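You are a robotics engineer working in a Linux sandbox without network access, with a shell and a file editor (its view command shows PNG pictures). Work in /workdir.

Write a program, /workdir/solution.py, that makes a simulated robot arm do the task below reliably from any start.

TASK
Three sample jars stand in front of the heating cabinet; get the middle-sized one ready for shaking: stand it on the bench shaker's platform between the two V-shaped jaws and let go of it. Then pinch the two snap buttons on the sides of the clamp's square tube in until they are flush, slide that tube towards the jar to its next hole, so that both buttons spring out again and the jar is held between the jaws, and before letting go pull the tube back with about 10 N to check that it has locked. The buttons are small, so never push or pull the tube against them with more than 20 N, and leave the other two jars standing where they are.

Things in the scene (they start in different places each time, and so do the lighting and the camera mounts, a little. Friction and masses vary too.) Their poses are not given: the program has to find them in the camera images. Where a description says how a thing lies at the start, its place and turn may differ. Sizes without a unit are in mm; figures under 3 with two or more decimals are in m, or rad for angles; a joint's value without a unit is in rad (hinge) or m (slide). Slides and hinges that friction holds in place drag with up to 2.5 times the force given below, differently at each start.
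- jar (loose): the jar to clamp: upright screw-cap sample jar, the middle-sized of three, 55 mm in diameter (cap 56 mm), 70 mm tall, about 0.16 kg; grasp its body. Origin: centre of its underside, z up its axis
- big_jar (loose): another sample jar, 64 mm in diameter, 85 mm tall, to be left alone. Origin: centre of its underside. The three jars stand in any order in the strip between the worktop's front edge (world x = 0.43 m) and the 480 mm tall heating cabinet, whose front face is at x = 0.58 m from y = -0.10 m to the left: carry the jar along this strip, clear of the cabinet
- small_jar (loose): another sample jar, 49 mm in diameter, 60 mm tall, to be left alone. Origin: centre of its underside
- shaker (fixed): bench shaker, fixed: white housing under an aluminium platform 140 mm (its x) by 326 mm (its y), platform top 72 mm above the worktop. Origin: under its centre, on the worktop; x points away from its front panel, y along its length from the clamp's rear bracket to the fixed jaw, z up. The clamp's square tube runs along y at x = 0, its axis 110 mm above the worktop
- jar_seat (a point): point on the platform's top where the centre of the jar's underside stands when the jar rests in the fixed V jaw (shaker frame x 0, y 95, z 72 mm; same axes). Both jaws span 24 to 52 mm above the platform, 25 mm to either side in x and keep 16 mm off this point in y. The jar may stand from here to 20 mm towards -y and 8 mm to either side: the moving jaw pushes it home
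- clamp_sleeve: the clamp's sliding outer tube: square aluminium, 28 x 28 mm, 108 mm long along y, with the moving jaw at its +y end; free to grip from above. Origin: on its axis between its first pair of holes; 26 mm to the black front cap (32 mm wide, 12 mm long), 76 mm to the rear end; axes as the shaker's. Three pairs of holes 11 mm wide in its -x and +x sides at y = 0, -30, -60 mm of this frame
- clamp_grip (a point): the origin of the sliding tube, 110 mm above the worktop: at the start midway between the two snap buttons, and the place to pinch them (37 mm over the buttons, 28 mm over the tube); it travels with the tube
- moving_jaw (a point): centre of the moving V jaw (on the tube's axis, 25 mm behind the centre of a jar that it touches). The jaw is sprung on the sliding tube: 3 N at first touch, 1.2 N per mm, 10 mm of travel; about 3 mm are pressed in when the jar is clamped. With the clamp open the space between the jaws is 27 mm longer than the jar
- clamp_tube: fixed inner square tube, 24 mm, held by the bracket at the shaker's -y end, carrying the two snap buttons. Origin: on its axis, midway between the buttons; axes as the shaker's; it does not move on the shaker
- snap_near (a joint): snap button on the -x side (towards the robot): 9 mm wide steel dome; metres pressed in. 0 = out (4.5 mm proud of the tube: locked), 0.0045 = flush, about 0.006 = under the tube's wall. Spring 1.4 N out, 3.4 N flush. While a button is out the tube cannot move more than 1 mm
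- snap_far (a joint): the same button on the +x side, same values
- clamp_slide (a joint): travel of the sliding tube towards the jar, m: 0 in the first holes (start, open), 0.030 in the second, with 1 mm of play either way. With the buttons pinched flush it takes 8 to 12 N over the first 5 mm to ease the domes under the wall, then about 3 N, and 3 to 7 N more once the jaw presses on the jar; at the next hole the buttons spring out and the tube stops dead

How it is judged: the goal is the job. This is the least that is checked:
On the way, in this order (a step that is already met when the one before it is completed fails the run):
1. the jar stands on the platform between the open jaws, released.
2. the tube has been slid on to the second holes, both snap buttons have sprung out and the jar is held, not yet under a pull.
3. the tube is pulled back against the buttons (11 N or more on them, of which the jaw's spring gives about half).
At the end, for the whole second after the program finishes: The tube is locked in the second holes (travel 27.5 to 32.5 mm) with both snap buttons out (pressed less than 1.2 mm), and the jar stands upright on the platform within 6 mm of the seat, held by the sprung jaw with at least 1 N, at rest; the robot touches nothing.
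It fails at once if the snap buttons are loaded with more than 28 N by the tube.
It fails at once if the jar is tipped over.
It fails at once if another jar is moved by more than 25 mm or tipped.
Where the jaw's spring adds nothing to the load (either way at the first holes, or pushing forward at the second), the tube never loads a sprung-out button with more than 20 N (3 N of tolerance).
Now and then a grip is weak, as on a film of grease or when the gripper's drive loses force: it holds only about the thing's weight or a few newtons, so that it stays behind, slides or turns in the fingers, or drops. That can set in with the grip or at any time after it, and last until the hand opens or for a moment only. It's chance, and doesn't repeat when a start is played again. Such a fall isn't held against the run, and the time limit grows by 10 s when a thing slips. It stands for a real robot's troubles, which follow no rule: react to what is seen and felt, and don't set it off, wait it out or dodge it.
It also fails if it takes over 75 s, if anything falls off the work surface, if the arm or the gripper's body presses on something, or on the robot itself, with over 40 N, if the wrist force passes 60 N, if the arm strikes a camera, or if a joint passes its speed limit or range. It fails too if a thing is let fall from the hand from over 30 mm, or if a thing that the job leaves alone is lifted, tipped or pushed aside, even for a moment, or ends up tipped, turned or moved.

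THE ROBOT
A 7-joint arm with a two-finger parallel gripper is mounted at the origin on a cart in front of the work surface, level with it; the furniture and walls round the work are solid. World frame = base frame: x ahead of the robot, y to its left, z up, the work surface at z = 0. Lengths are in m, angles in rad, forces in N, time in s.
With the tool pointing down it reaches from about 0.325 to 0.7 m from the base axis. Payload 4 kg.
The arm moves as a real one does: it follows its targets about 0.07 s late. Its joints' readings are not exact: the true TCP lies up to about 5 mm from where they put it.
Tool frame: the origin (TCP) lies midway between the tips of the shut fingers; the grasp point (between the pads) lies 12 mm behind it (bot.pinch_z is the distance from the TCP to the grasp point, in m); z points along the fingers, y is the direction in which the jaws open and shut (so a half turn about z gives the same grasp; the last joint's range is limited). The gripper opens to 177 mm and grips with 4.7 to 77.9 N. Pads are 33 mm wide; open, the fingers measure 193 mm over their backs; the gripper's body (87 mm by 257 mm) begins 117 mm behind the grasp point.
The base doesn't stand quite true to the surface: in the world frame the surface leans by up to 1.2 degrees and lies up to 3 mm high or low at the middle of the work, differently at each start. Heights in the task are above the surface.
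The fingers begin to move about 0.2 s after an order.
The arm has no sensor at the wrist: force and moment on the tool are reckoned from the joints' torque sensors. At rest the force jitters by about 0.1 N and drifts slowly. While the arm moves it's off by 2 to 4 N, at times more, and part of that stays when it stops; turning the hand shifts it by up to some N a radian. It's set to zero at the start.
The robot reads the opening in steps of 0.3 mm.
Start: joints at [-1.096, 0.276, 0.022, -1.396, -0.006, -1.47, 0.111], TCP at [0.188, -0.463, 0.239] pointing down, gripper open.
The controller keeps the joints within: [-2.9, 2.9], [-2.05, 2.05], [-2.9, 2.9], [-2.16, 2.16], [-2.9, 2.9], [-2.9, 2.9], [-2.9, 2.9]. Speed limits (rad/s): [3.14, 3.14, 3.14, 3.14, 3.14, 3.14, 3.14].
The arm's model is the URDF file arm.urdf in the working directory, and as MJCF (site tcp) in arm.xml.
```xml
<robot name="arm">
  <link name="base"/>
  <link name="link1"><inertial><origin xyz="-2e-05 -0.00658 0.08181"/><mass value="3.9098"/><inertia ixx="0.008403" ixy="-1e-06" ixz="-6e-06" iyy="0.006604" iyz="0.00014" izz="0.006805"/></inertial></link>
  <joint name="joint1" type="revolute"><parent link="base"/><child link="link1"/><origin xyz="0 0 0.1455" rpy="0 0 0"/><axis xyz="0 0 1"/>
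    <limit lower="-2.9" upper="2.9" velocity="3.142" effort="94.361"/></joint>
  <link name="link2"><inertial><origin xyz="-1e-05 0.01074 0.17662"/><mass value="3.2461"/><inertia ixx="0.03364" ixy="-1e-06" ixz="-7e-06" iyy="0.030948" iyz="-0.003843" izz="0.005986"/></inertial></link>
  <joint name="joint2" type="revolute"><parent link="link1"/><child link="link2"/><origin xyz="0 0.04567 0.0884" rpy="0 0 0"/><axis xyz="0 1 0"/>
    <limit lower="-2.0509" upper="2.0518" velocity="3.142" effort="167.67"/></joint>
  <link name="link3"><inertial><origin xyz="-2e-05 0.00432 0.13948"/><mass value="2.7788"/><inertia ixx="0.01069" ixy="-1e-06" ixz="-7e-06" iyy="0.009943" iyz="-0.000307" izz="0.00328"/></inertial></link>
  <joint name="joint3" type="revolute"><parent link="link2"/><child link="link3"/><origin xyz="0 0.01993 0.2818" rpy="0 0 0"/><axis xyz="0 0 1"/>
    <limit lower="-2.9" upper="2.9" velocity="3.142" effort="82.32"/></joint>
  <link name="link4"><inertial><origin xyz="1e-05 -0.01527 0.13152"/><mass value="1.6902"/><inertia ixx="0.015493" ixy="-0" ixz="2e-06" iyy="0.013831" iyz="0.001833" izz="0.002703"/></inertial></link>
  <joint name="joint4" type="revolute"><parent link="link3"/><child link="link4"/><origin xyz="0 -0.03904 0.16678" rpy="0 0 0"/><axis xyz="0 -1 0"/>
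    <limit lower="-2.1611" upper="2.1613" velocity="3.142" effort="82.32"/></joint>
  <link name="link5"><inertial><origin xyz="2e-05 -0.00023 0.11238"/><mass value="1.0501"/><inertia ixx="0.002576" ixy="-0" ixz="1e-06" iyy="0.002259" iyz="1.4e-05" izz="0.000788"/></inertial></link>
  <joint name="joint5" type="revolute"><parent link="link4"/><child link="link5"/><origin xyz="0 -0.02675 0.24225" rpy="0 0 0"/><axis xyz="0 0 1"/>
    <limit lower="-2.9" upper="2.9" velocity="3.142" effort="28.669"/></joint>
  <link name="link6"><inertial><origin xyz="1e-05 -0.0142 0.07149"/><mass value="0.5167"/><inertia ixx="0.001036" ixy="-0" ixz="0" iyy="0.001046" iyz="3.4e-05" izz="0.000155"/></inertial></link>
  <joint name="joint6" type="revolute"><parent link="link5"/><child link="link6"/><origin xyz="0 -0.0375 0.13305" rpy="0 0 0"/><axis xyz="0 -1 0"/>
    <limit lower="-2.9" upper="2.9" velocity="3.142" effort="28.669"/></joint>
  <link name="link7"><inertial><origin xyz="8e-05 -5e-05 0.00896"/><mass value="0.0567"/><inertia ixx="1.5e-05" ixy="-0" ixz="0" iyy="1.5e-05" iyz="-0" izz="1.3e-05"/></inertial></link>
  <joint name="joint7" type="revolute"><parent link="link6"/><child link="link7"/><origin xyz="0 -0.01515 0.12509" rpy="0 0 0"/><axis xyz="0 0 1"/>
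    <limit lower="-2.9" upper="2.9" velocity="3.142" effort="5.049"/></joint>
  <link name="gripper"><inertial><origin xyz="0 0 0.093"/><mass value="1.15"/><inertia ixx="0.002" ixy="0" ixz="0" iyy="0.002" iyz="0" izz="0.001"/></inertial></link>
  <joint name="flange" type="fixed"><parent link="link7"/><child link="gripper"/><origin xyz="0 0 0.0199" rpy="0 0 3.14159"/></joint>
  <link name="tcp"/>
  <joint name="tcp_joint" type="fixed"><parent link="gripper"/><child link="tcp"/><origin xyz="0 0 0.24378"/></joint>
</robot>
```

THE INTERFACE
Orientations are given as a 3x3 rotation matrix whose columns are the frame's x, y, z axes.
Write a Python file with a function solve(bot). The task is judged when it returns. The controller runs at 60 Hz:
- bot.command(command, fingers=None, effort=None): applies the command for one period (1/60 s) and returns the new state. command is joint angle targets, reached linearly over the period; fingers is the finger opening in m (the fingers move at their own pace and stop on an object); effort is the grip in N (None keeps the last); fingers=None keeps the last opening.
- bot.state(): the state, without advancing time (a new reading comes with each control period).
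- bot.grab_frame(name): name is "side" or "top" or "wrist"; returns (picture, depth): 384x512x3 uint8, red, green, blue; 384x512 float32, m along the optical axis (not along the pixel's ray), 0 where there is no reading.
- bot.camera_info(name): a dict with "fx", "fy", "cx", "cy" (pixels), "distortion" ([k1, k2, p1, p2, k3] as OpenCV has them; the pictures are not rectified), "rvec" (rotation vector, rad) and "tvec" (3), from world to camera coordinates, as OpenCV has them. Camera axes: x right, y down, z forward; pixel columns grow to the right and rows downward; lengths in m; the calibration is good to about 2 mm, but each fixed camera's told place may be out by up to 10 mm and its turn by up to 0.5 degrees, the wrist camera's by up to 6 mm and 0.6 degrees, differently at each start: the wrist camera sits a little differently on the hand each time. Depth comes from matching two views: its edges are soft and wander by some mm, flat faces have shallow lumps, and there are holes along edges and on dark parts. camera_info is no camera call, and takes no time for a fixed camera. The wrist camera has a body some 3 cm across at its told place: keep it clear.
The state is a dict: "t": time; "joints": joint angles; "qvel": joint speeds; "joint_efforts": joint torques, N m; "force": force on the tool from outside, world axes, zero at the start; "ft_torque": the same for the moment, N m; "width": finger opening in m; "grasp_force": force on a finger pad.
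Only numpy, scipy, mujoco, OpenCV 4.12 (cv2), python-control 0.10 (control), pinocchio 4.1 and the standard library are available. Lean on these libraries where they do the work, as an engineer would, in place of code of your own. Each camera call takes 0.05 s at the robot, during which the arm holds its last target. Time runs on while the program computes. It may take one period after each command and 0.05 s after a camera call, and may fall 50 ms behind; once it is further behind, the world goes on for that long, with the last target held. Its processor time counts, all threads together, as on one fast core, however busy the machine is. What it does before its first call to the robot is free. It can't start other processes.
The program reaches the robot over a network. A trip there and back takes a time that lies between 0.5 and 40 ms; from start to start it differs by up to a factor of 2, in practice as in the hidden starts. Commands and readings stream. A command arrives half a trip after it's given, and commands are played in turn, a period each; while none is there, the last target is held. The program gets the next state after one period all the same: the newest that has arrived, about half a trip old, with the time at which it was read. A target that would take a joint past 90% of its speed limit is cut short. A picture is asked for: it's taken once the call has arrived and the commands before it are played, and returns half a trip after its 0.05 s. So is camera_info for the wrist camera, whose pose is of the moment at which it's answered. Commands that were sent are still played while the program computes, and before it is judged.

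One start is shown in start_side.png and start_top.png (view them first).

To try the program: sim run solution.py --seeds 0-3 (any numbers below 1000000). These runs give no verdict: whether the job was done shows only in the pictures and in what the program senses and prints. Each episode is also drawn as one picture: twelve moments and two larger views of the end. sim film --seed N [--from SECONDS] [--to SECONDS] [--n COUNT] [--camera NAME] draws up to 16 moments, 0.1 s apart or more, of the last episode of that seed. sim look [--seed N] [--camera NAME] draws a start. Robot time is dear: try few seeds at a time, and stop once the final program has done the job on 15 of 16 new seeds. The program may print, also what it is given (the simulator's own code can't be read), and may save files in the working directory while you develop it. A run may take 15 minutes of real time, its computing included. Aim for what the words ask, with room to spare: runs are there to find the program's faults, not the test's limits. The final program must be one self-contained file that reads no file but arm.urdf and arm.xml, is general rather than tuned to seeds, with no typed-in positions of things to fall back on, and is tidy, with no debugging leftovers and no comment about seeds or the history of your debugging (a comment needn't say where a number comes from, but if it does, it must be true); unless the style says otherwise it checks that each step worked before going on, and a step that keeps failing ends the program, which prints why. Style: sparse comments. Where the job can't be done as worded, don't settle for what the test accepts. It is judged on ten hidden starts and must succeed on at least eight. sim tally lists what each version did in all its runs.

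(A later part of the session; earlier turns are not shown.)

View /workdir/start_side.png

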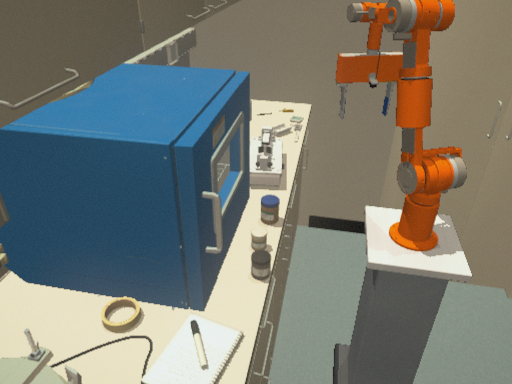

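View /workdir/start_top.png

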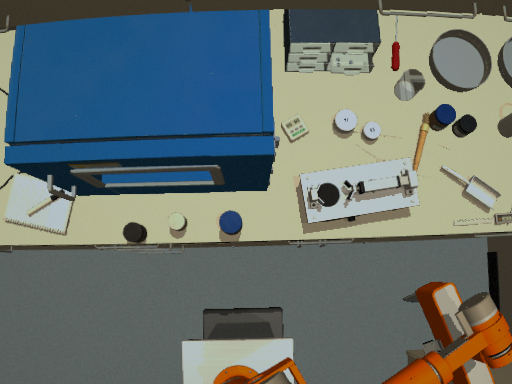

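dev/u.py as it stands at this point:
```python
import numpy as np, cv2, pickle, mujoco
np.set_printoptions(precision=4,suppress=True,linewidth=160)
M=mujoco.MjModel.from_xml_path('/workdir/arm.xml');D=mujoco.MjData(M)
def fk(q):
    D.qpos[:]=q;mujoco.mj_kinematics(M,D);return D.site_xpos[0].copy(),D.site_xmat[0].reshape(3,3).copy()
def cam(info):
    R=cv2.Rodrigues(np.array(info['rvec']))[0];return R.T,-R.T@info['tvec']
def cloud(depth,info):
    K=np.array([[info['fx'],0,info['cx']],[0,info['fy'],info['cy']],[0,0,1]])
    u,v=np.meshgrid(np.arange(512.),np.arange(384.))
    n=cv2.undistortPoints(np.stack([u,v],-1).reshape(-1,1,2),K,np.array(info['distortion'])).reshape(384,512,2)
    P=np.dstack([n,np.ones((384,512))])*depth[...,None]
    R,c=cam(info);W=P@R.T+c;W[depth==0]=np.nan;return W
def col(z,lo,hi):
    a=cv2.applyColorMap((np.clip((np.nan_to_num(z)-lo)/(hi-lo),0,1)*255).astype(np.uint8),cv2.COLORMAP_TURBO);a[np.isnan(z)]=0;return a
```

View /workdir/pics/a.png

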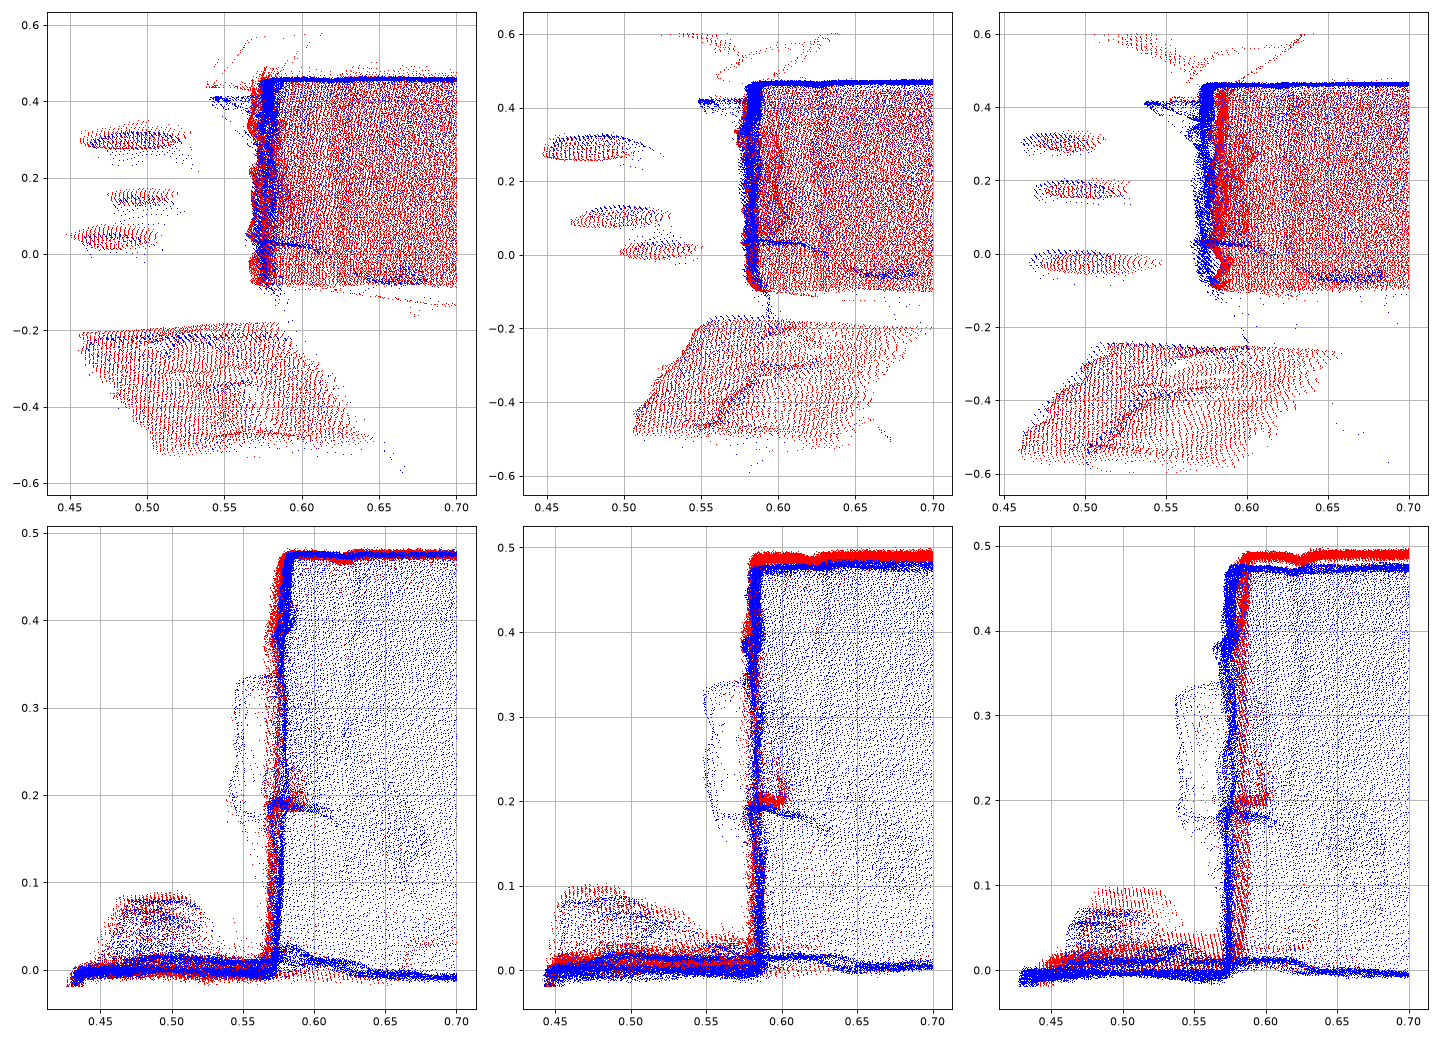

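```bash
cd /workdir/dev; cat > v2.py <<'E'
from u import *
rows=[]
for k in range(3):
    d=pickle.load(open(f'/workdir/data/c0_{k}.pkl','rb'))
    (im,dp),info=d['wrist']
    z=dp.copy();z[z==0]=np.nan
    a=np.hstack([im[195:345,0:130,::-1],im[195:345,330:460,::-1],col(z,.12,.26)[195:345,330:460]])
    rows.append(cv2.resize(a,None,fx=4,fy=4,interpolation=cv2.INTER_NEAREST))
cv2.imwrite('/workdir/pics/a.png',np.vstack(rows))
E
python v2.py
```

View /workdir/pics/a.png

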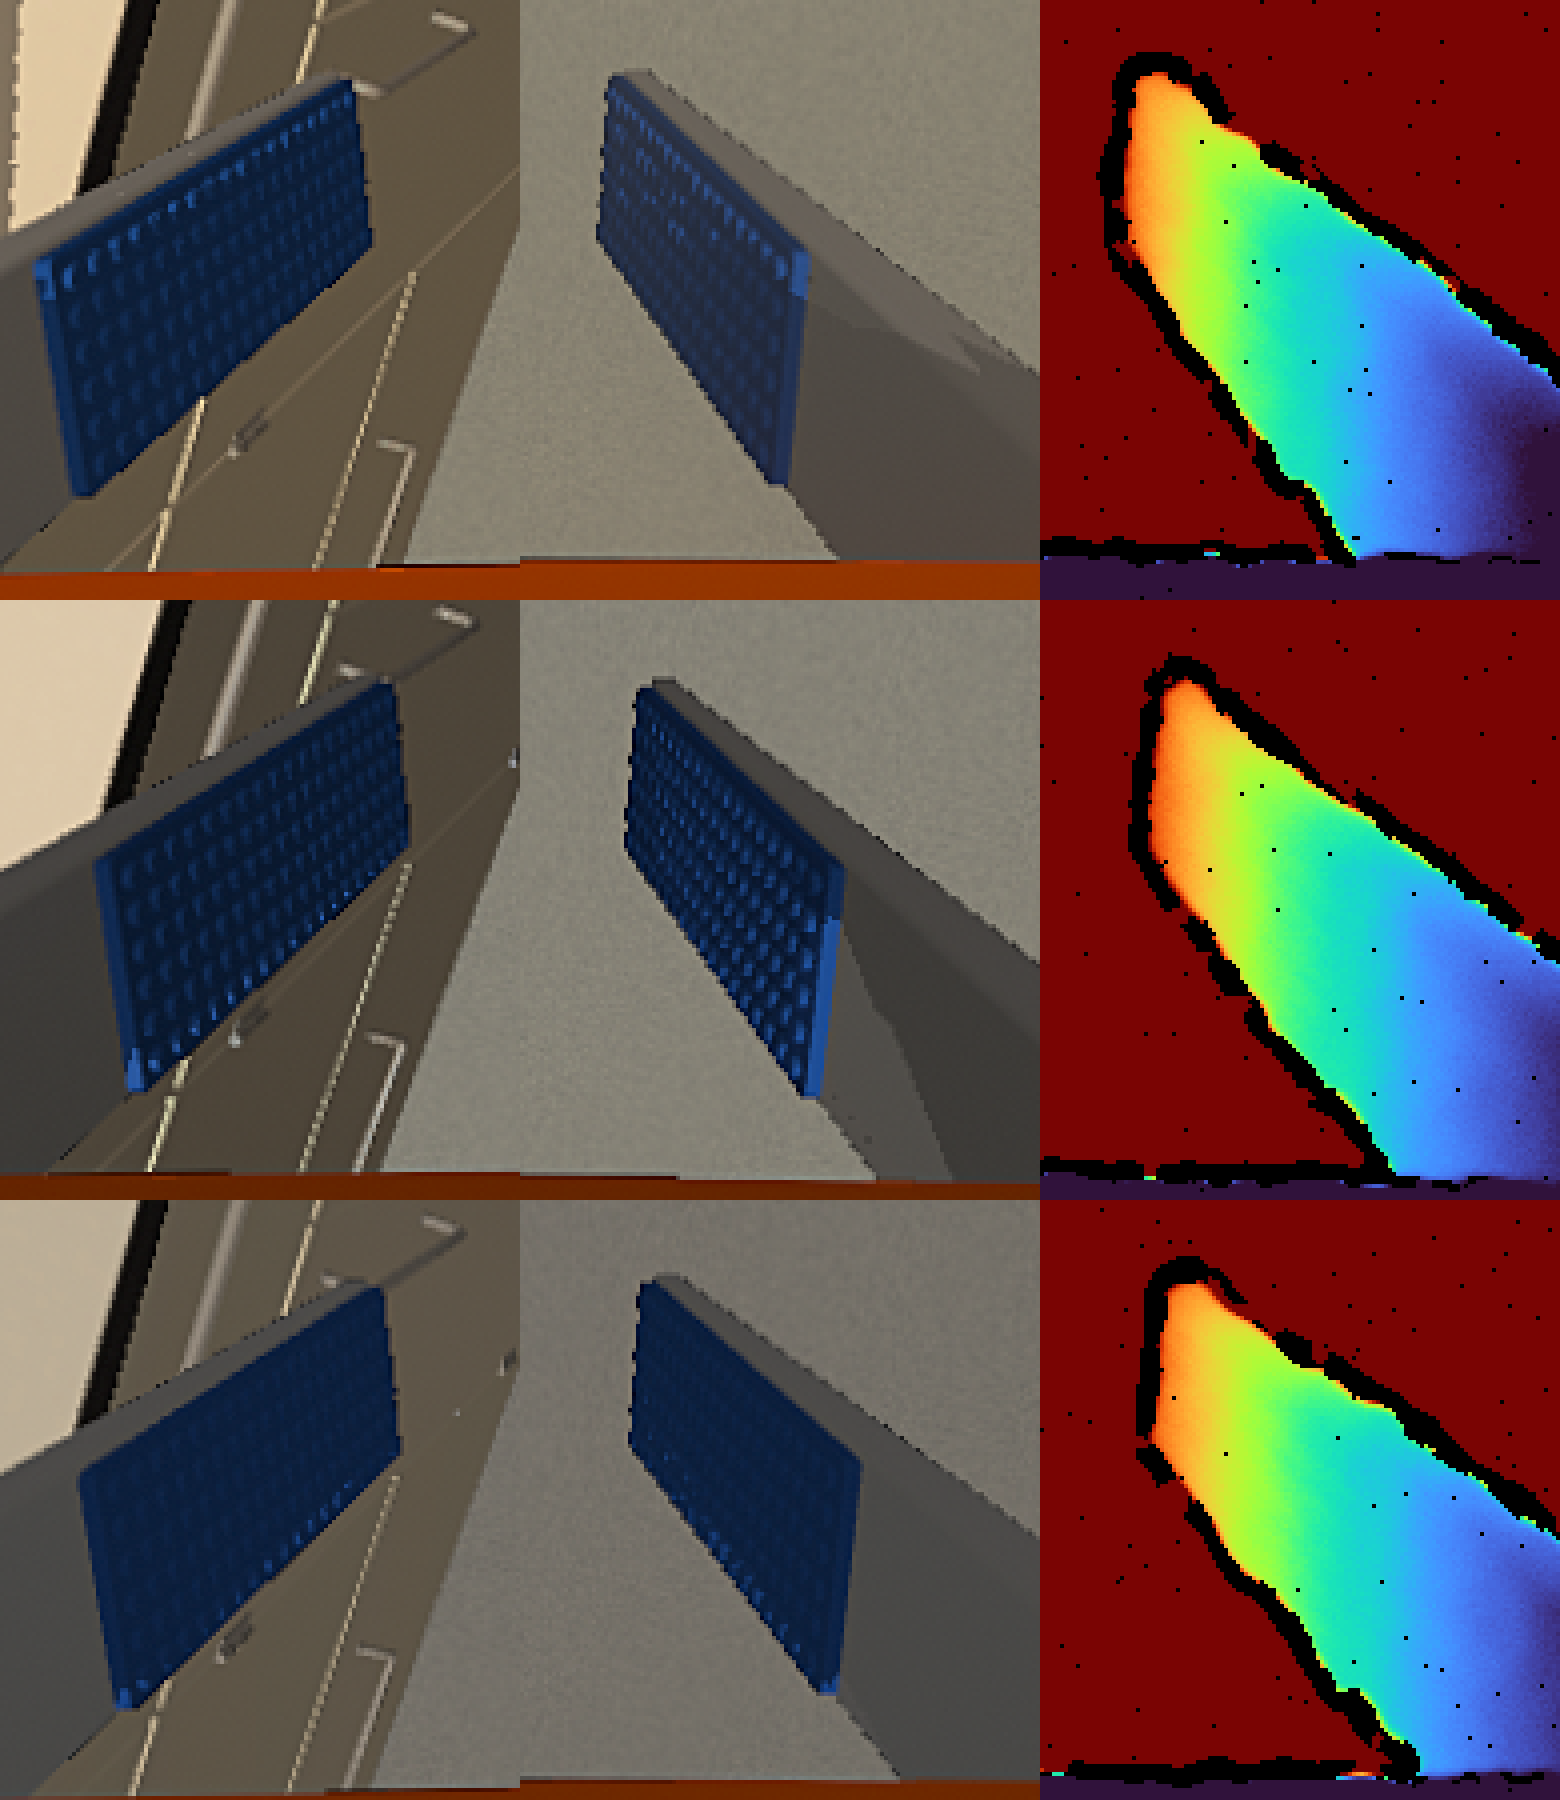

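```bash
cd /workdir/dev; cat > v3.py <<'E'
from u import *
import glob,itertools
from scipy.optimize import least_squares
from scipy.spatial.transform import Rotation as Rot
S=[]
for f in sorted(glob.glob('/workdir/data/c0_*.pkl')):
    d=pickle.load(open(f,'rb'));(im,dp),info=d['wrist']
    p,R=fk(d['state']['joints']);Rc,c=cam(info);Rt=R.T@Rc;ct=R.T@(c-p)
    a=im.astype(np.float32);b=(a[...,2]-a[...,0])/(a[...,2]+a[...,0]+10)
    up=cv2.resize(b,None,fx=4,fy=4,interpolation=cv2.INTER_LINEAR)
    cs,_=cv2.findContours((up>.18).astype(np.uint8),cv2.RETR_EXTERNAL,cv2.CHAIN_APPROX_NONE)
    cs=sorted(sorted(cs,key=cv2.contourArea)[-2:],key=lambda c:c[:,0,0].mean())
    K=np.array([[info['fx'],0,info['cx']],[0,info['fy'],info['cy']],[0,0,1]])
    cs=[cv2.undistortPoints((c[::4]+.5)/4-.5,K,info['distortion'])[:,0] for c in cs]
    S.append((cs,Rt,ct,d['state']['width'],dp,info,b))
def res1(s,x,g):
    cs,Rt,ct,w=s[:4];R=Rot.from_rotvec(x[:3]).as_matrix()@Rt;c=ct+x[3:6];o=[]
    for sg,pts in zip((-1,1),cs):
        B=np.array(list(itertools.product((-g[0],g[0]),(sg*(w/2+g[4]),sg*(w/2+g[3])),(g[1],g[2]))))
        P=(B-c)@R;n=P[:,:2]/P[:,2:]
        h=n[cv2.convexHull(n.astype(np.float32),returnPoints=False)[:,0]]
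        e=np.roll(h,-1,0)-h;N=np.c_[e[:,1],-e[:,0]];N/=np.linalg.norm(N,axis=1)[:,None]
        o.append((pts@N.T-(h*N).sum(1)).max(1)*338)
    return np.concatenate(o)
def res(x):
    g=np.r_[x[:4],0];o=[]
    for i,s in enumerate(S):
        y=x[4+6*i:10+6*i];o+=[res1(s,y,g),y[:3]/.006,y[3:]/.003]
    return np.concatenate(o)
r=least_squares(res,np.r_[.0165,-.07,0,.002,np.zeros(6*len(S))],loss='soft_l1',f_scale=.5,x_scale=.001)
print(r.x[:4]*1000,np.std(r.fun))
for i,s in enumerate(S):
    y=r.x[4+6*i:10+6*i];print(np.degrees(y[:3]),y[3:]*1000)
    cs,Rt,ct,w,dp,info,b=s
    R=Rot.from_rotvec(y[:3]).as_matrix()@Rt;c=ct+y[3:]
    i2=dict(info,rvec=cv2.Rodrigues(R.T)[0][:,0],tvec=-R.T@c);T=cloud(dp,i2)
    m=cv2.erode((b>.18).astype(np.uint8),np.ones((9,9)))>0
    P=T[m&(dp>0)];print('  pad y',np.median(P[P[:,1]<0,1]),np.median(P[P[:,1]>0,1]),w/2, 'body z',np.nanmedian(T[355:380,100:400,2]))
E
python v3.py
```

```text
[ 14.9953 -76.7284  -3.7921   2.1389] 0.2683562087558481
[-0.1909  0.2027  0.2021] [1.3998 3.9551 0.1379]
  pad y -0.08917561493612577 0.08879451954788611 0.088672 body z -0.15926772875671147
[ 0.099   0.0409 -0.2695] [ 3.7906 -0.9331 -1.3787]
  pad y -0.08983109814071824 0.08914297410819824 0.088672 body z -0.15798357824690357
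[-0.6299  0.1538  0.154 ] [ 2.458  -3.1679  1.0823]
  pad y -0.0891184037617421 0.08887085508409695 0.088672 body z -0.15737064930142178
```

```bash
cd /workdir/dev; cat > base.py <<'E'
import itertools
import cv2
import mujoco
import numpy as np
from scipy.optimize import least_squares
from scipy.spatial.transform import Rotation

DT = 1 / 60
UP = np.array([0.0, 0.0, 1.0])
Q_LIMIT = np.array([2.9, 2.05, 2.9, 2.16, 2.9, 2.9, 2.9]) - 0.04

class Failure(Exception):
    pass

def turn(vector):
    return Rotation.from_rotvec(vector).as_matrix()

def hand_frame(yaw, lean=0.0):
    return turn(UP * yaw) @ turn([0, -lean, 0]) @ np.diag([1.0, -1.0, -1.0])

def smooth(s):
    return s ** 3 * (10 - 15 * s + 6 * s * s)

class Arm:
    def __init__(self, bot):
        self.bot = bot
        self.model = mujoco.MjModel.from_xml_path("arm.xml")
        self.data = mujoco.MjData(self.model)
        self.state = bot.state()
        self.q = np.array(self.state["joints"])
        self.p, self.R = self.fk(self.q)
    def fk(self, q):
        self.data.qpos[:] = q
        mujoco.mj_kinematics(self.model, self.data)
        R = self.data.site_xmat[0].reshape(3, 3).copy()
        return self.data.site_xpos[0] - self.bot.pinch_z * R[:, 2], R
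    def ik(self, p, R, q):
        q = q.copy()
        J = np.zeros((6, 7))
        free = [0, 1, 3, 4, 5, 6]
        for _ in range(30):
            p0, R0 = self.fk(q)
            error = np.r_[p - p0, cv2.Rodrigues(R @ R0.T)[0][:, 0]]
            if np.abs(error).max() < 2e-5:
                break
            mujoco.mj_comPos(self.model, self.data)
            mujoco.mj_jac(self.model, self.data, J[:3], J[3:], p0, 7)
            q[free] += np.clip(np.linalg.solve(J[:, free], error), -0.3, 0.3)
        else:
            raise Failure("a pose is out of the arm's reach")
        if np.any(np.abs(q) > Q_LIMIT):
            raise Failure("a pose is beyond a joint's range")
        return q
    def step(self, p=None, R=None, **grip):
        if p is not None:
            R = self.R if R is None else R
            self.q = self.ik(p, R, self.q)
            self.p, self.R = np.array(p), R
        self.state = self.bot.command(self.q, **grip)
    def wait(self, seconds, **grip):
        for _ in range(max(1, round(seconds / DT))):
            self.step(**grip)
    def move(self, p, R=None, speed=0.25):
        p0, R0 = self.p, self.R
        spin = Rotation.from_matrix((R0 if R is None else R) @ R0.T).as_rotvec()
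        d = np.linalg.norm(p - p0)
        n = int(max(d / speed, np.linalg.norm(spin) / 0.9, np.sqrt(d * 4), 0.2) / DT)
        for i in range(1, n + 1):
            s = smooth(i / n)
            self.step(p0 + s * (p - p0), turn(s * spin) @ R0)

class View:
    def __init__(self, bot, name):
        self.rgb, self.depth = bot.grab_frame(name)
        self.info = info = bot.camera_info(name)
        self.K = np.array([[info["fx"], 0, info["cx"]], [0, info["fy"], info["cy"]], [0, 0, 1]])
        self.distortion = np.asarray(info["distortion"], float)
        self.R = turn(info["rvec"]).T
        self.origin = -self.R @ info["tvec"]
    def cloud(self):
        v, u = np.indices(self.depth.shape, dtype=np.float32)
        n = cv2.undistortPoints(np.dstack([u, v]).reshape(-1, 1, 2), self.K, self.distortion).reshape(*u.shape, 2)
        depth = np.where(self.depth > 0, self.depth, np.nan)[..., None]
        return np.dstack([n, np.ones_like(u)]) * depth @ self.R.T + self.origin

def fit_plane(points, tolerance):
    A = np.c_[points[:, :2], np.ones(len(points))]
    plane = np.array([0, 0, np.median(points[:, 2])])
    for k in (4, 2, 1, 1):
        keep = np.abs(A @ plane - points[:, 2]) < k * tolerance
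        plane = np.linalg.lstsq(A[keep], points[keep, 2], rcond=None)[0]
    return plane

def survey(view):
    P = view.cloud()
    x, y, z = np.moveaxis(P, -1, 0)
    area = (x > 0.42) & (np.abs(y) < 0.68) & (x < np.where(y > -0.13, 0.565, 0.8))
    plane = fit_plane(P[area & (x > 0.46) & (np.abs(z) < 0.035)], 0.004)
    h = z - P[..., :2] @ plane[:2] - plane[2]
    mask = (area & (h > 0.04) & (h < 0.16)).astype(np.uint8)
    mask = cv2.morphologyEx(mask, cv2.MORPH_CLOSE, np.ones((3, 3)))
    mask = cv2.morphologyEx(mask, cv2.MORPH_OPEN, np.ones((5, 5)))
    n, labels = cv2.connectedComponents(mask)
    jars=[]
    for i in range(1, n):
        m = (labels == i) & np.isfinite(h)
        (cx, cy), (a, b), ang = cv2.minAreaRect(P[m][:, :2].astype(np.float32))
        top=np.percentile(h[m], 70)
        print('blob',np.round([cx,cy,a,b,ang,top],3))
        if max(a,b)>.28 and min(a,b)>.11:
            yaw=np.radians((ang+45)%90-45); sh=(np.array([cx,cy,0]),yaw)
        elif cy>-.15 and .035<min(a,b) and max(a,b)<.09: jars.append((top,cx,cy))
    jars.sort()
    return sh,jars
E
cat base.py > cap1.py; cat >> cap1.py <<'E'
def solve(bot):
    import pickle,os
    arm=Arm(bot);L=[]
    def snap(n,tag):
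        v=View(bot,n);L.append((tag,v.rgb,v.depth,v.info,bot.state()));return v
    (c,yaw),jars=survey(snap('top','top'))
    snap('wrist','pads')
    ey=turn(UP*yaw)[:,1]
    arm.move(np.array([.42,-.38,.27]),hand_frame(0))
    R=hand_frame(yaw+np.pi/2)
    arm.move(c+UP*.25-.03*ey,R);arm.wait(.4);snap('wrist','sh_high')
    arm.move(c+UP*.17-.0*ey,R);arm.wait(.4);snap('wrist','sh_low')
    arm.move(c+UP*.2+.085*ey,hand_frame(yaw+np.pi/2,.3));arm.wait(.4);snap('wrist','sh_lean')
    arm.move(np.array([.49,-.27,.2]),hand_frame(0,.3))
    _,x,y=jars[1]
    lean=np.arcsin((x-.385)/.377)
    arm.move(np.array([x-.01,y,.15]),hand_frame(0,lean));arm.wait(.4,fingers=.1);snap('wrist','jar');print(arm.q,lean)
    k=len([f for f in os.listdir('/workdir/data') if f.startswith('c1')])
    pickle.dump(L,open(f'/workdir/data/c1_{k}.pkl','wb'))
E
cd ..; sim run dev/cap1.py --seeds 3-4
```

```text
seed 3: ran (11.37 s)
  peaks (forces smoothed over 0.04 s; joint_speed as a share of its limit): {'wrist_N': 2.27, 'joint_speed': 0.53}
  printed:
    blob [ 0.778 -0.644  0.047  0.066  3.401  0.084]
    blob [ 0.555 -0.328  0.149  0.331  1.376  0.078]
    blob [0.501 0.011 0.04  0.04  0.316 0.058]
    blob [4.9700e-01 2.6400e-01 5.9000e-02 4.1000e-02 8.6642e+01 6.8000e-02]
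    blob [ 0.486  0.11   0.059  0.056 10.281  0.084]
    [ 0.70301601  0.25360336  0.02610963 -1.78587146 -0.26564241 -0.89102798
      0.87324211] 0.30194066221428245
seed 4: ran (9.92 s)
  peaks (forces smoothed over 0.04 s; joint_speed as a share of its limit): {'wrist_N': 3.02, 'joint_speed': 0.56}
  printed:
    blob [ 7.6700e-01 -6.4300e-01  9.1000e-02  6.4000e-02  7.7298e+01  8.5000e-02]
    blob [ 5.5400e-01 -3.8100e-01  3.3600e-01  1.5100e-01  8.0212e+01  8.0000e-02]
    blob [0.498 0.3   0.064 0.061 3.727 0.082]
    blob [4.8700e-01 1.4200e-01 4.3000e-02 4.0000e-02 8.8714e+01 5.6000e-02]
    blob [ 4.6600e-01 -2.0000e-03  5.2000e-02  5.0000e-02  8.9129e+01  6.7000e-02]
    [ 0.11275274  0.06981629  0.02600823 -1.95541307 -0.04039451 -0.90091655
      0.16016179] 0.21788042424927542
seed 3 drawn, picture: /workdir/pics/film_5_3.png
seed 4 drawn, picture: /workdir/pics/film_5_4.png
2 run
```

```bash
cd /workdir/dev; cat > v4.py <<'E'
from u import *
import sys
for k in range(2):
    L=pickle.load(open(f'/workdir/data/c1_{k}.pkl','rb'));rows=[]
    for tag,im,dp,info,st in L[2:]:
        W=cloud(dp,info);rows.append(np.vstack([im[...,::-1],col(W[...,2],0.0,.14)]))
    cv2.imwrite(f'/workdir/pics/a{k}.png',np.hstack(rows))
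E
python v4.py
```

View /workdir/pics/a0.png

View /workdir/pics/a1.png

View /workdir/pics/film_5_3.png

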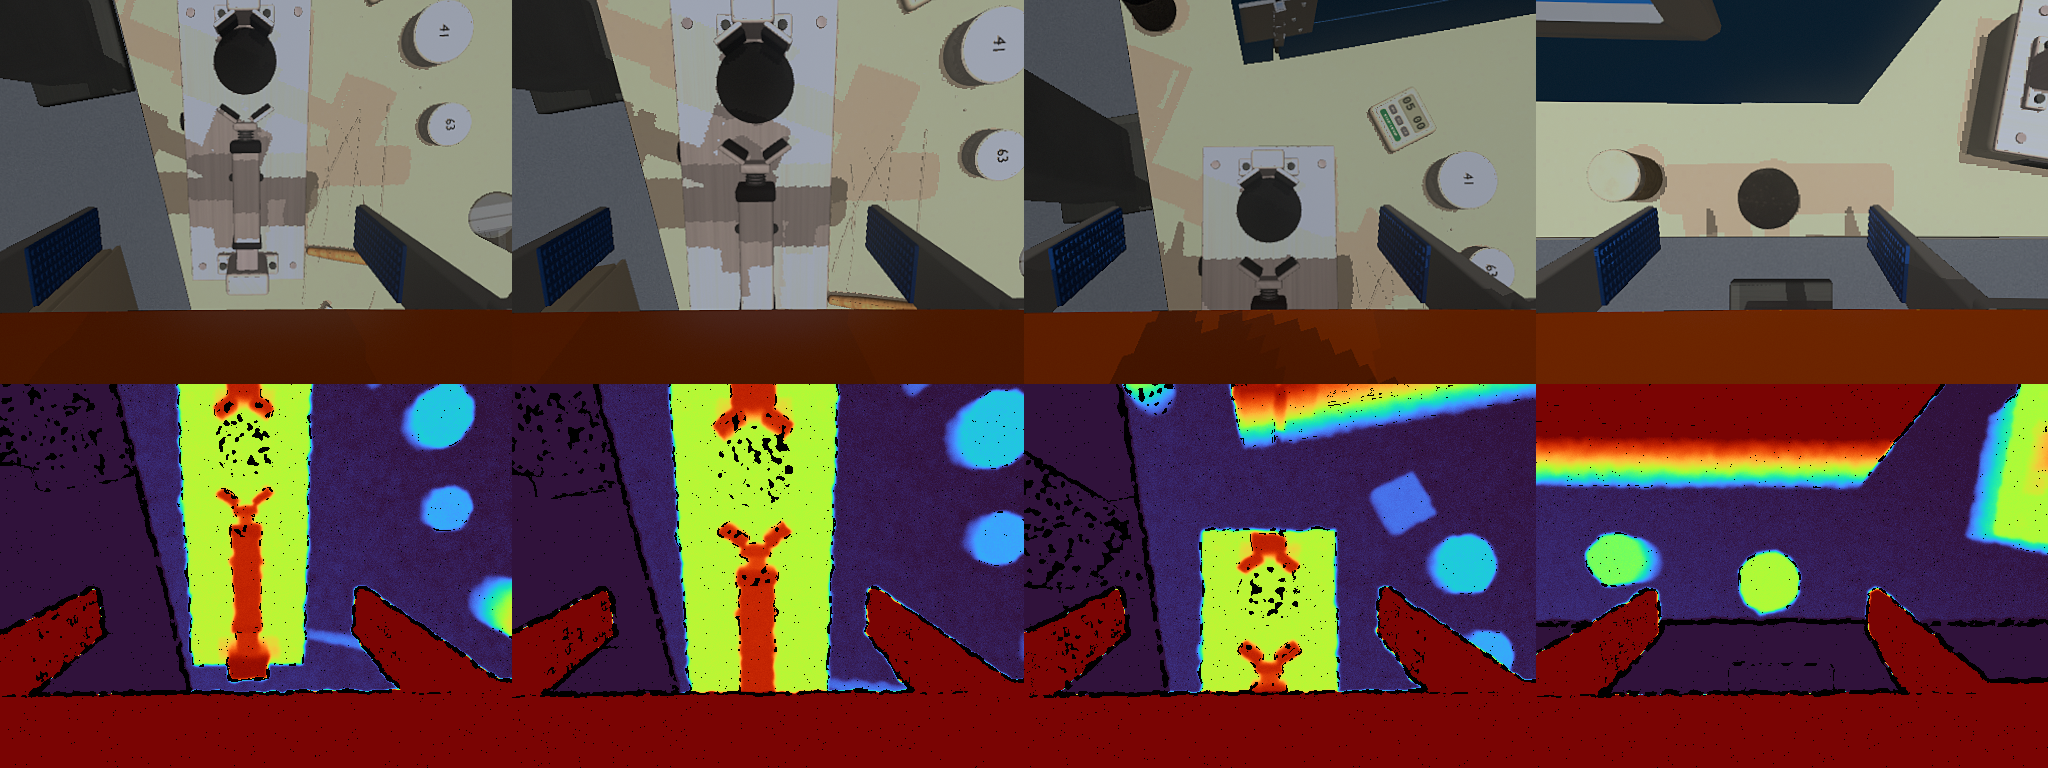

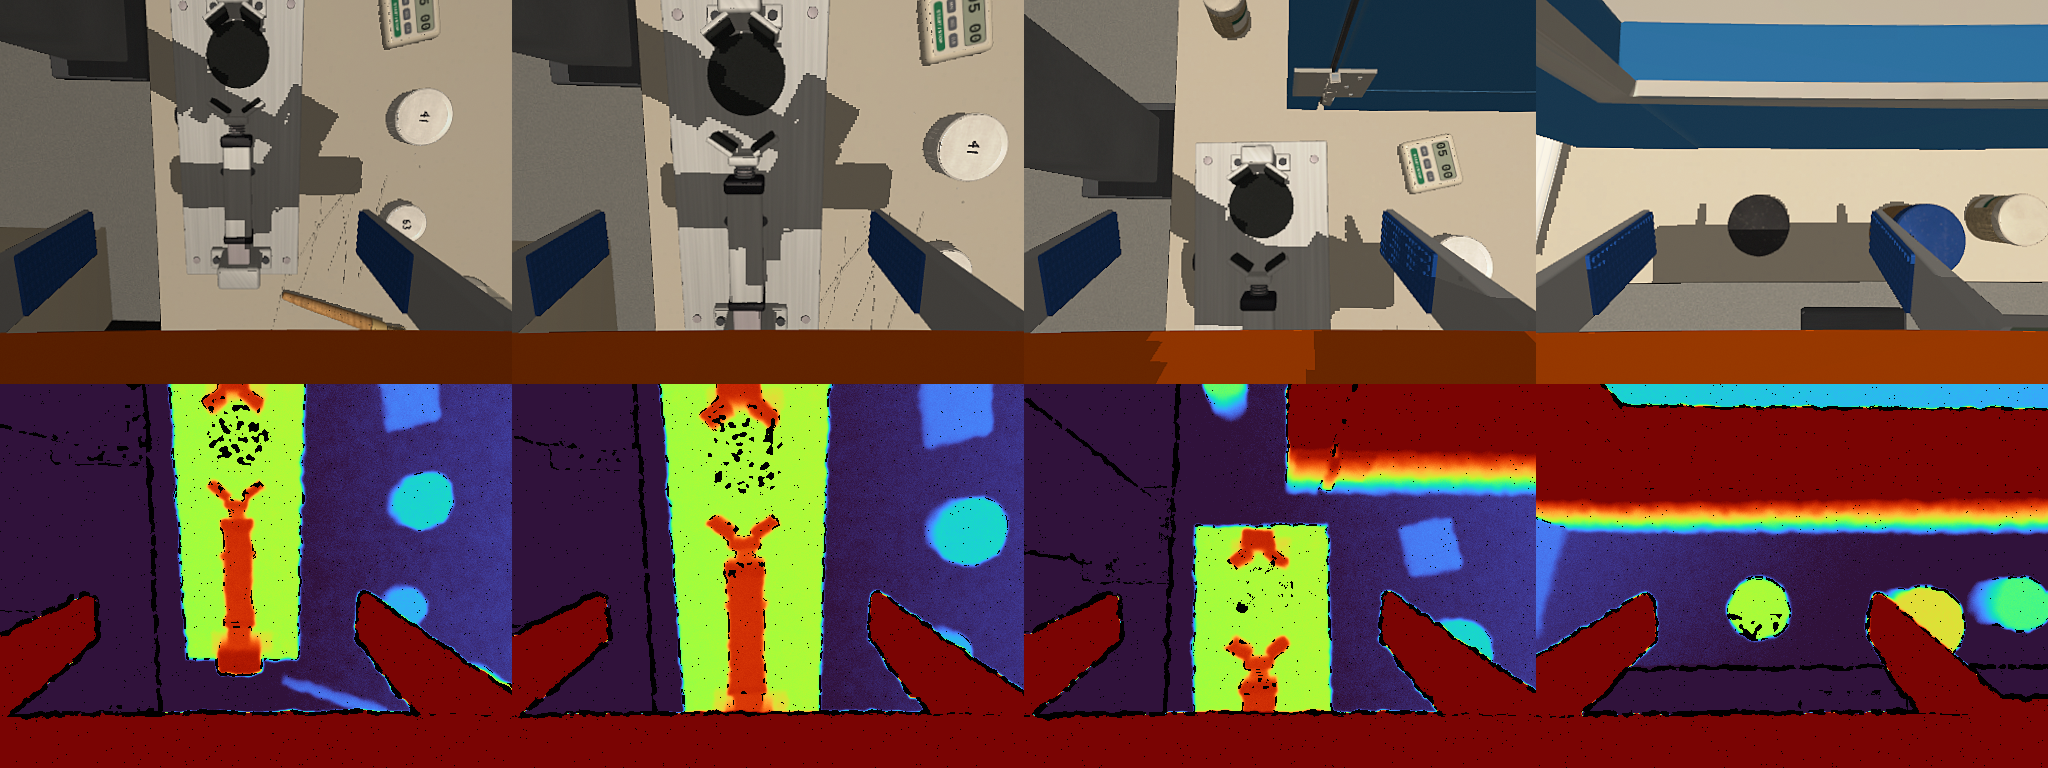

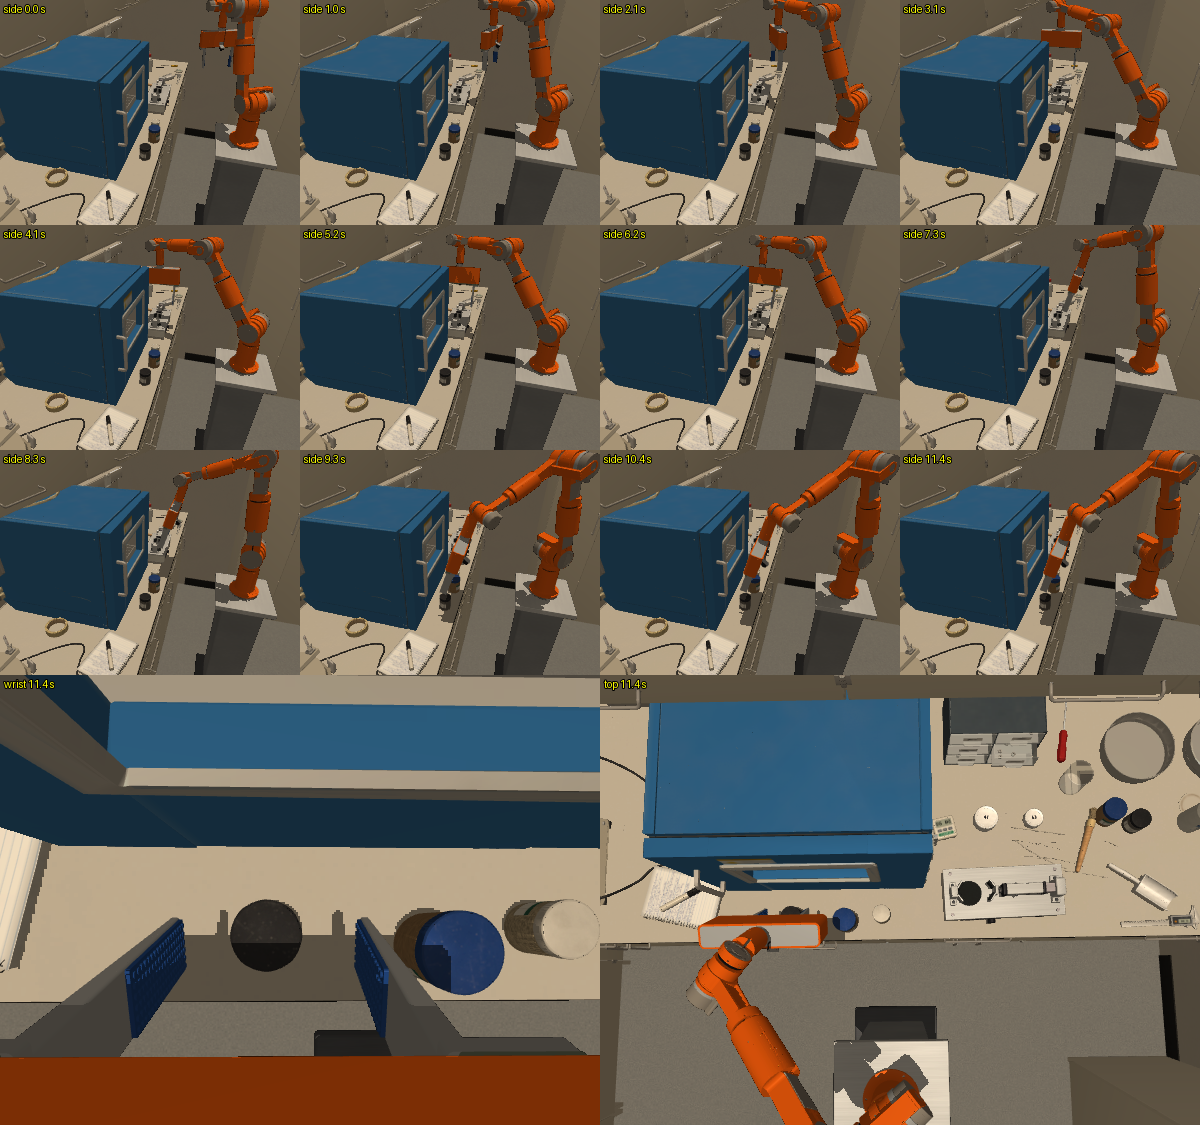

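```bash
cd /workdir/dev; cat > v5.py <<'E'
from u import *
import itertools
from scipy.optimize import least_squares
from scipy.spatial.transform import Rotation as Rot
exec(open('base.py').read())
def calib(im,info,st):
    p,R=fk(st['joints']);Rc,c=cam(info);Rt=R.T@Rc;ct=R.T@(c-p)
    a=im.astype(np.float32);b=(a[...,2]-a[...,0])/(a[...,2]+a[...,0]+10)
    up=cv2.resize(b,None,fx=4,fy=4,interpolation=cv2.INTER_LINEAR)
    cs,_=cv2.findContours((up>.25).astype(np.uint8),cv2.RETR_EXTERNAL,cv2.CHAIN_APPROX_NONE)
    cs=sorted(sorted(cs,key=cv2.contourArea)[-2:],key=lambda c:c[:,0,0].mean())
    K=np.array([[info['fx'],0,info['cx']],[0,info['fy'],info['cy']],[0,0,1]])
    cs=[cv2.undistortPoints((c[::4]+.5)/4-.5,K,info['distortion'])[:,0] for c in cs]
    g=[.015,-.0767,-.0038,.0021,0];w=st['width']
    def res1(x):
        R=Rot.from_rotvec(x[:3]).as_matrix()@Rt;c=ct+x[3:6];o=[]
        for sg,pts in zip((-1,1),cs):
            B=np.array(list(itertools.product((-g[0],g[0]),(sg*(w/2+g[4]),sg*(w/2+g[3])),(g[1],g[2]))))
            P=(B-c)@R;n=P[:,:2]/P[:,2:]
            h=n[cv2.convexHull(n.astype(np.float32),returnPoints=False)[:,0]]
            e=np.roll(h,-1,0)-h;N=np.c_[e[:,1],-e[:,0]];N/=np.linalg.norm(N,axis=1)[:,None]
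            o.append((pts@N.T-(h*N).sum(1)).max(1)*338)
        return np.concatenate(o+[x[:3]/.006,x[3:]/.003])
    r=least_squares(res1,np.zeros(6),loss='soft_l1',f_scale=.5,x_scale=.001);x=r.x
    print('cal',np.degrees(x[:3]),x[3:]*1e3,r.fun.std())
    return Rot.from_rotvec(x[:3]).as_matrix()@Rt,ct+x[3:]
out=[]
for k in range(2):
    L=pickle.load(open(f'/workdir/data/c1_{k}.pkl','rb'))
    Rt,ct=calib(L[1][1],L[1][3],L[1][4])
    for tag,im,dp,info,st in L[2:5]:
        calib(im,info,st)
        p,R=fk(st['joints']);Rc=R@Rt;c=p+R@ct
        i2=dict(info,rvec=cv2.Rodrigues(Rc.T)[0][:,0],tvec=-Rc.T@c);W=cloud(dp,i2)
        m=(np.abs(W[...,2]-.072)<.012)&(W[...,0]>.44)&(W[...,0]<.66)&(W[...,1]<-.15)
        pl=fit_plane(W[m],.001);h=W[...,2]-W[...,:2]@pl[:2]-pl[2]
        mm=((h>-.02)&(h<.065)&(W[...,1]<-.14)).astype(np.uint8);mm=cv2.morphologyEx(mm,cv2.MORPH_OPEN,np.ones((3,3)))
        n,lab,stt,_=cv2.connectedComponentsWithStats(mm);mm=(lab==1+np.argmax(stt[1:,4]))&(h<.003)
        Q=c+(W[mm]-c)*((c[2]-(W[mm][:,:2]@pl[:2]+pl[2]))/(c[2]-W[mm][:,2]))[:,None]
        (cx,cy),(a,b),ang=cv2.minAreaRect(Q[:,:2].astype(np.float32));yaw=np.radians((ang+45)%90-45)
        print(tag,pl,pl@[.55,-.35,1],cx,cy,a,b,np.degrees(yaw))
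        if tag=='sh_high':
            o=np.array([cx,cy,0])+turn(UP*yaw)[:,1]*(.163-max(a,b)/2);Y=yaw
        for hh in (0,.052):
            X,Yy=np.meshgrid(np.arange(-.08,.08,.0005),np.arange(.18,-.18,-.0005))
            P=np.dstack([X,Yy,0*X])@turn(UP*Y).T+o;P[...,2]=P[...,:2]@pl[:2]+pl[2]+hh
            K=np.array([[info['fx'],0,info['cx']],[0,info['fy'],info['cy']],[0,0,1]])
            uv=cv2.projectPoints(P.reshape(-1,3),i2['rvec'],i2['tvec'],K,info['distortion'])[0].reshape(*X.shape,2).astype(np.float32)
            r=cv2.remap(im[...,::-1],uv[...,0],uv[...,1],cv2.INTER_LINEAR)
            r=(255*(r/255.)**.6).astype(np.uint8)
            r[::40,::4]=(0,0,255);r[::4,::40]=(0,0,255)
            out.append(r)
cv2.imwrite('/workdir/pics/a.png',np.vstack([np.hstack(out[:6]),np.hstack(out[6:])]))
E
python v5.py
```

View /workdir/pics/a.png

```text
cal [-0.2213  0.2549  0.3011] [-2.3833 -0.2023 -5.1879] 0.2716633230280278
cal [ 0.3452 -0.0037  1.9714] [-3.3391  6.0199 -7.1836] 3.8147800934526597
sh_high [-0.0023 -0.0005  0.0811] 0.08003744858646616 0.5648905038833618 -0.3792378902435303 0.3159281313419342 0.14057238399982452 -9.181602478027344
cal [ 0.4456 -0.0456  2.0019] [-3.0441  6.7042 -7.4465] 4.774631168094172
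sh_low [-0.0019 -0.0001  0.0804] 0.07930955067986427 0.5673822164535522 -0.35604918003082275 0.2806967794895172 0.14058025181293488 -9.657203674316406
cal [-30.0819  -3.2017  35.3152] [-47.4871 -84.0068  55.5476] 24.247102810641557
sh_lean [-0.0027  0.0006  0.081 ] 0.0793123594714253 0.5781802535057068 -0.2973705232143402 0.1662818044424057 0.13876308500766754 -9.679229736328125
cal [-0.4053  0.2318  0.02  ] [-1.2391 -1.1242  1.8166] 0.23875155062378417
cal [-0.3754  0.2429  0.0425] [-1.315  -0.9775  1.8702] 0.22226208354320187
sh_high [0.0293 0.0102 0.0562] 0.06877968259470385 0.5585693120956421 -0.3294631242752075 0.13994231820106506 0.3299623429775238 1.8652883768081665
cal [-0.3559  0.2373  0.0559] [-1.3088 -0.9142  1.8706] 0.23394388499215227
sh_low [0.0297 0.0097 0.0558] 0.06878301468696577 0.5568697452545166 -0.3118360936641693 0.1400587409734726 0.3062378466129303 1.9432071447372437
cal [ -9.7936 -19.6391  30.9853] [-25.5314   7.377   75.1351] 22.848819123149667
sh_lean [0.0291 0.0101 0.056 ] 0.06847266481794127 0.5546036958694458 -0.2456580400466919 0.14079192280769348 0.19077038764953613 1.649123191833496
```

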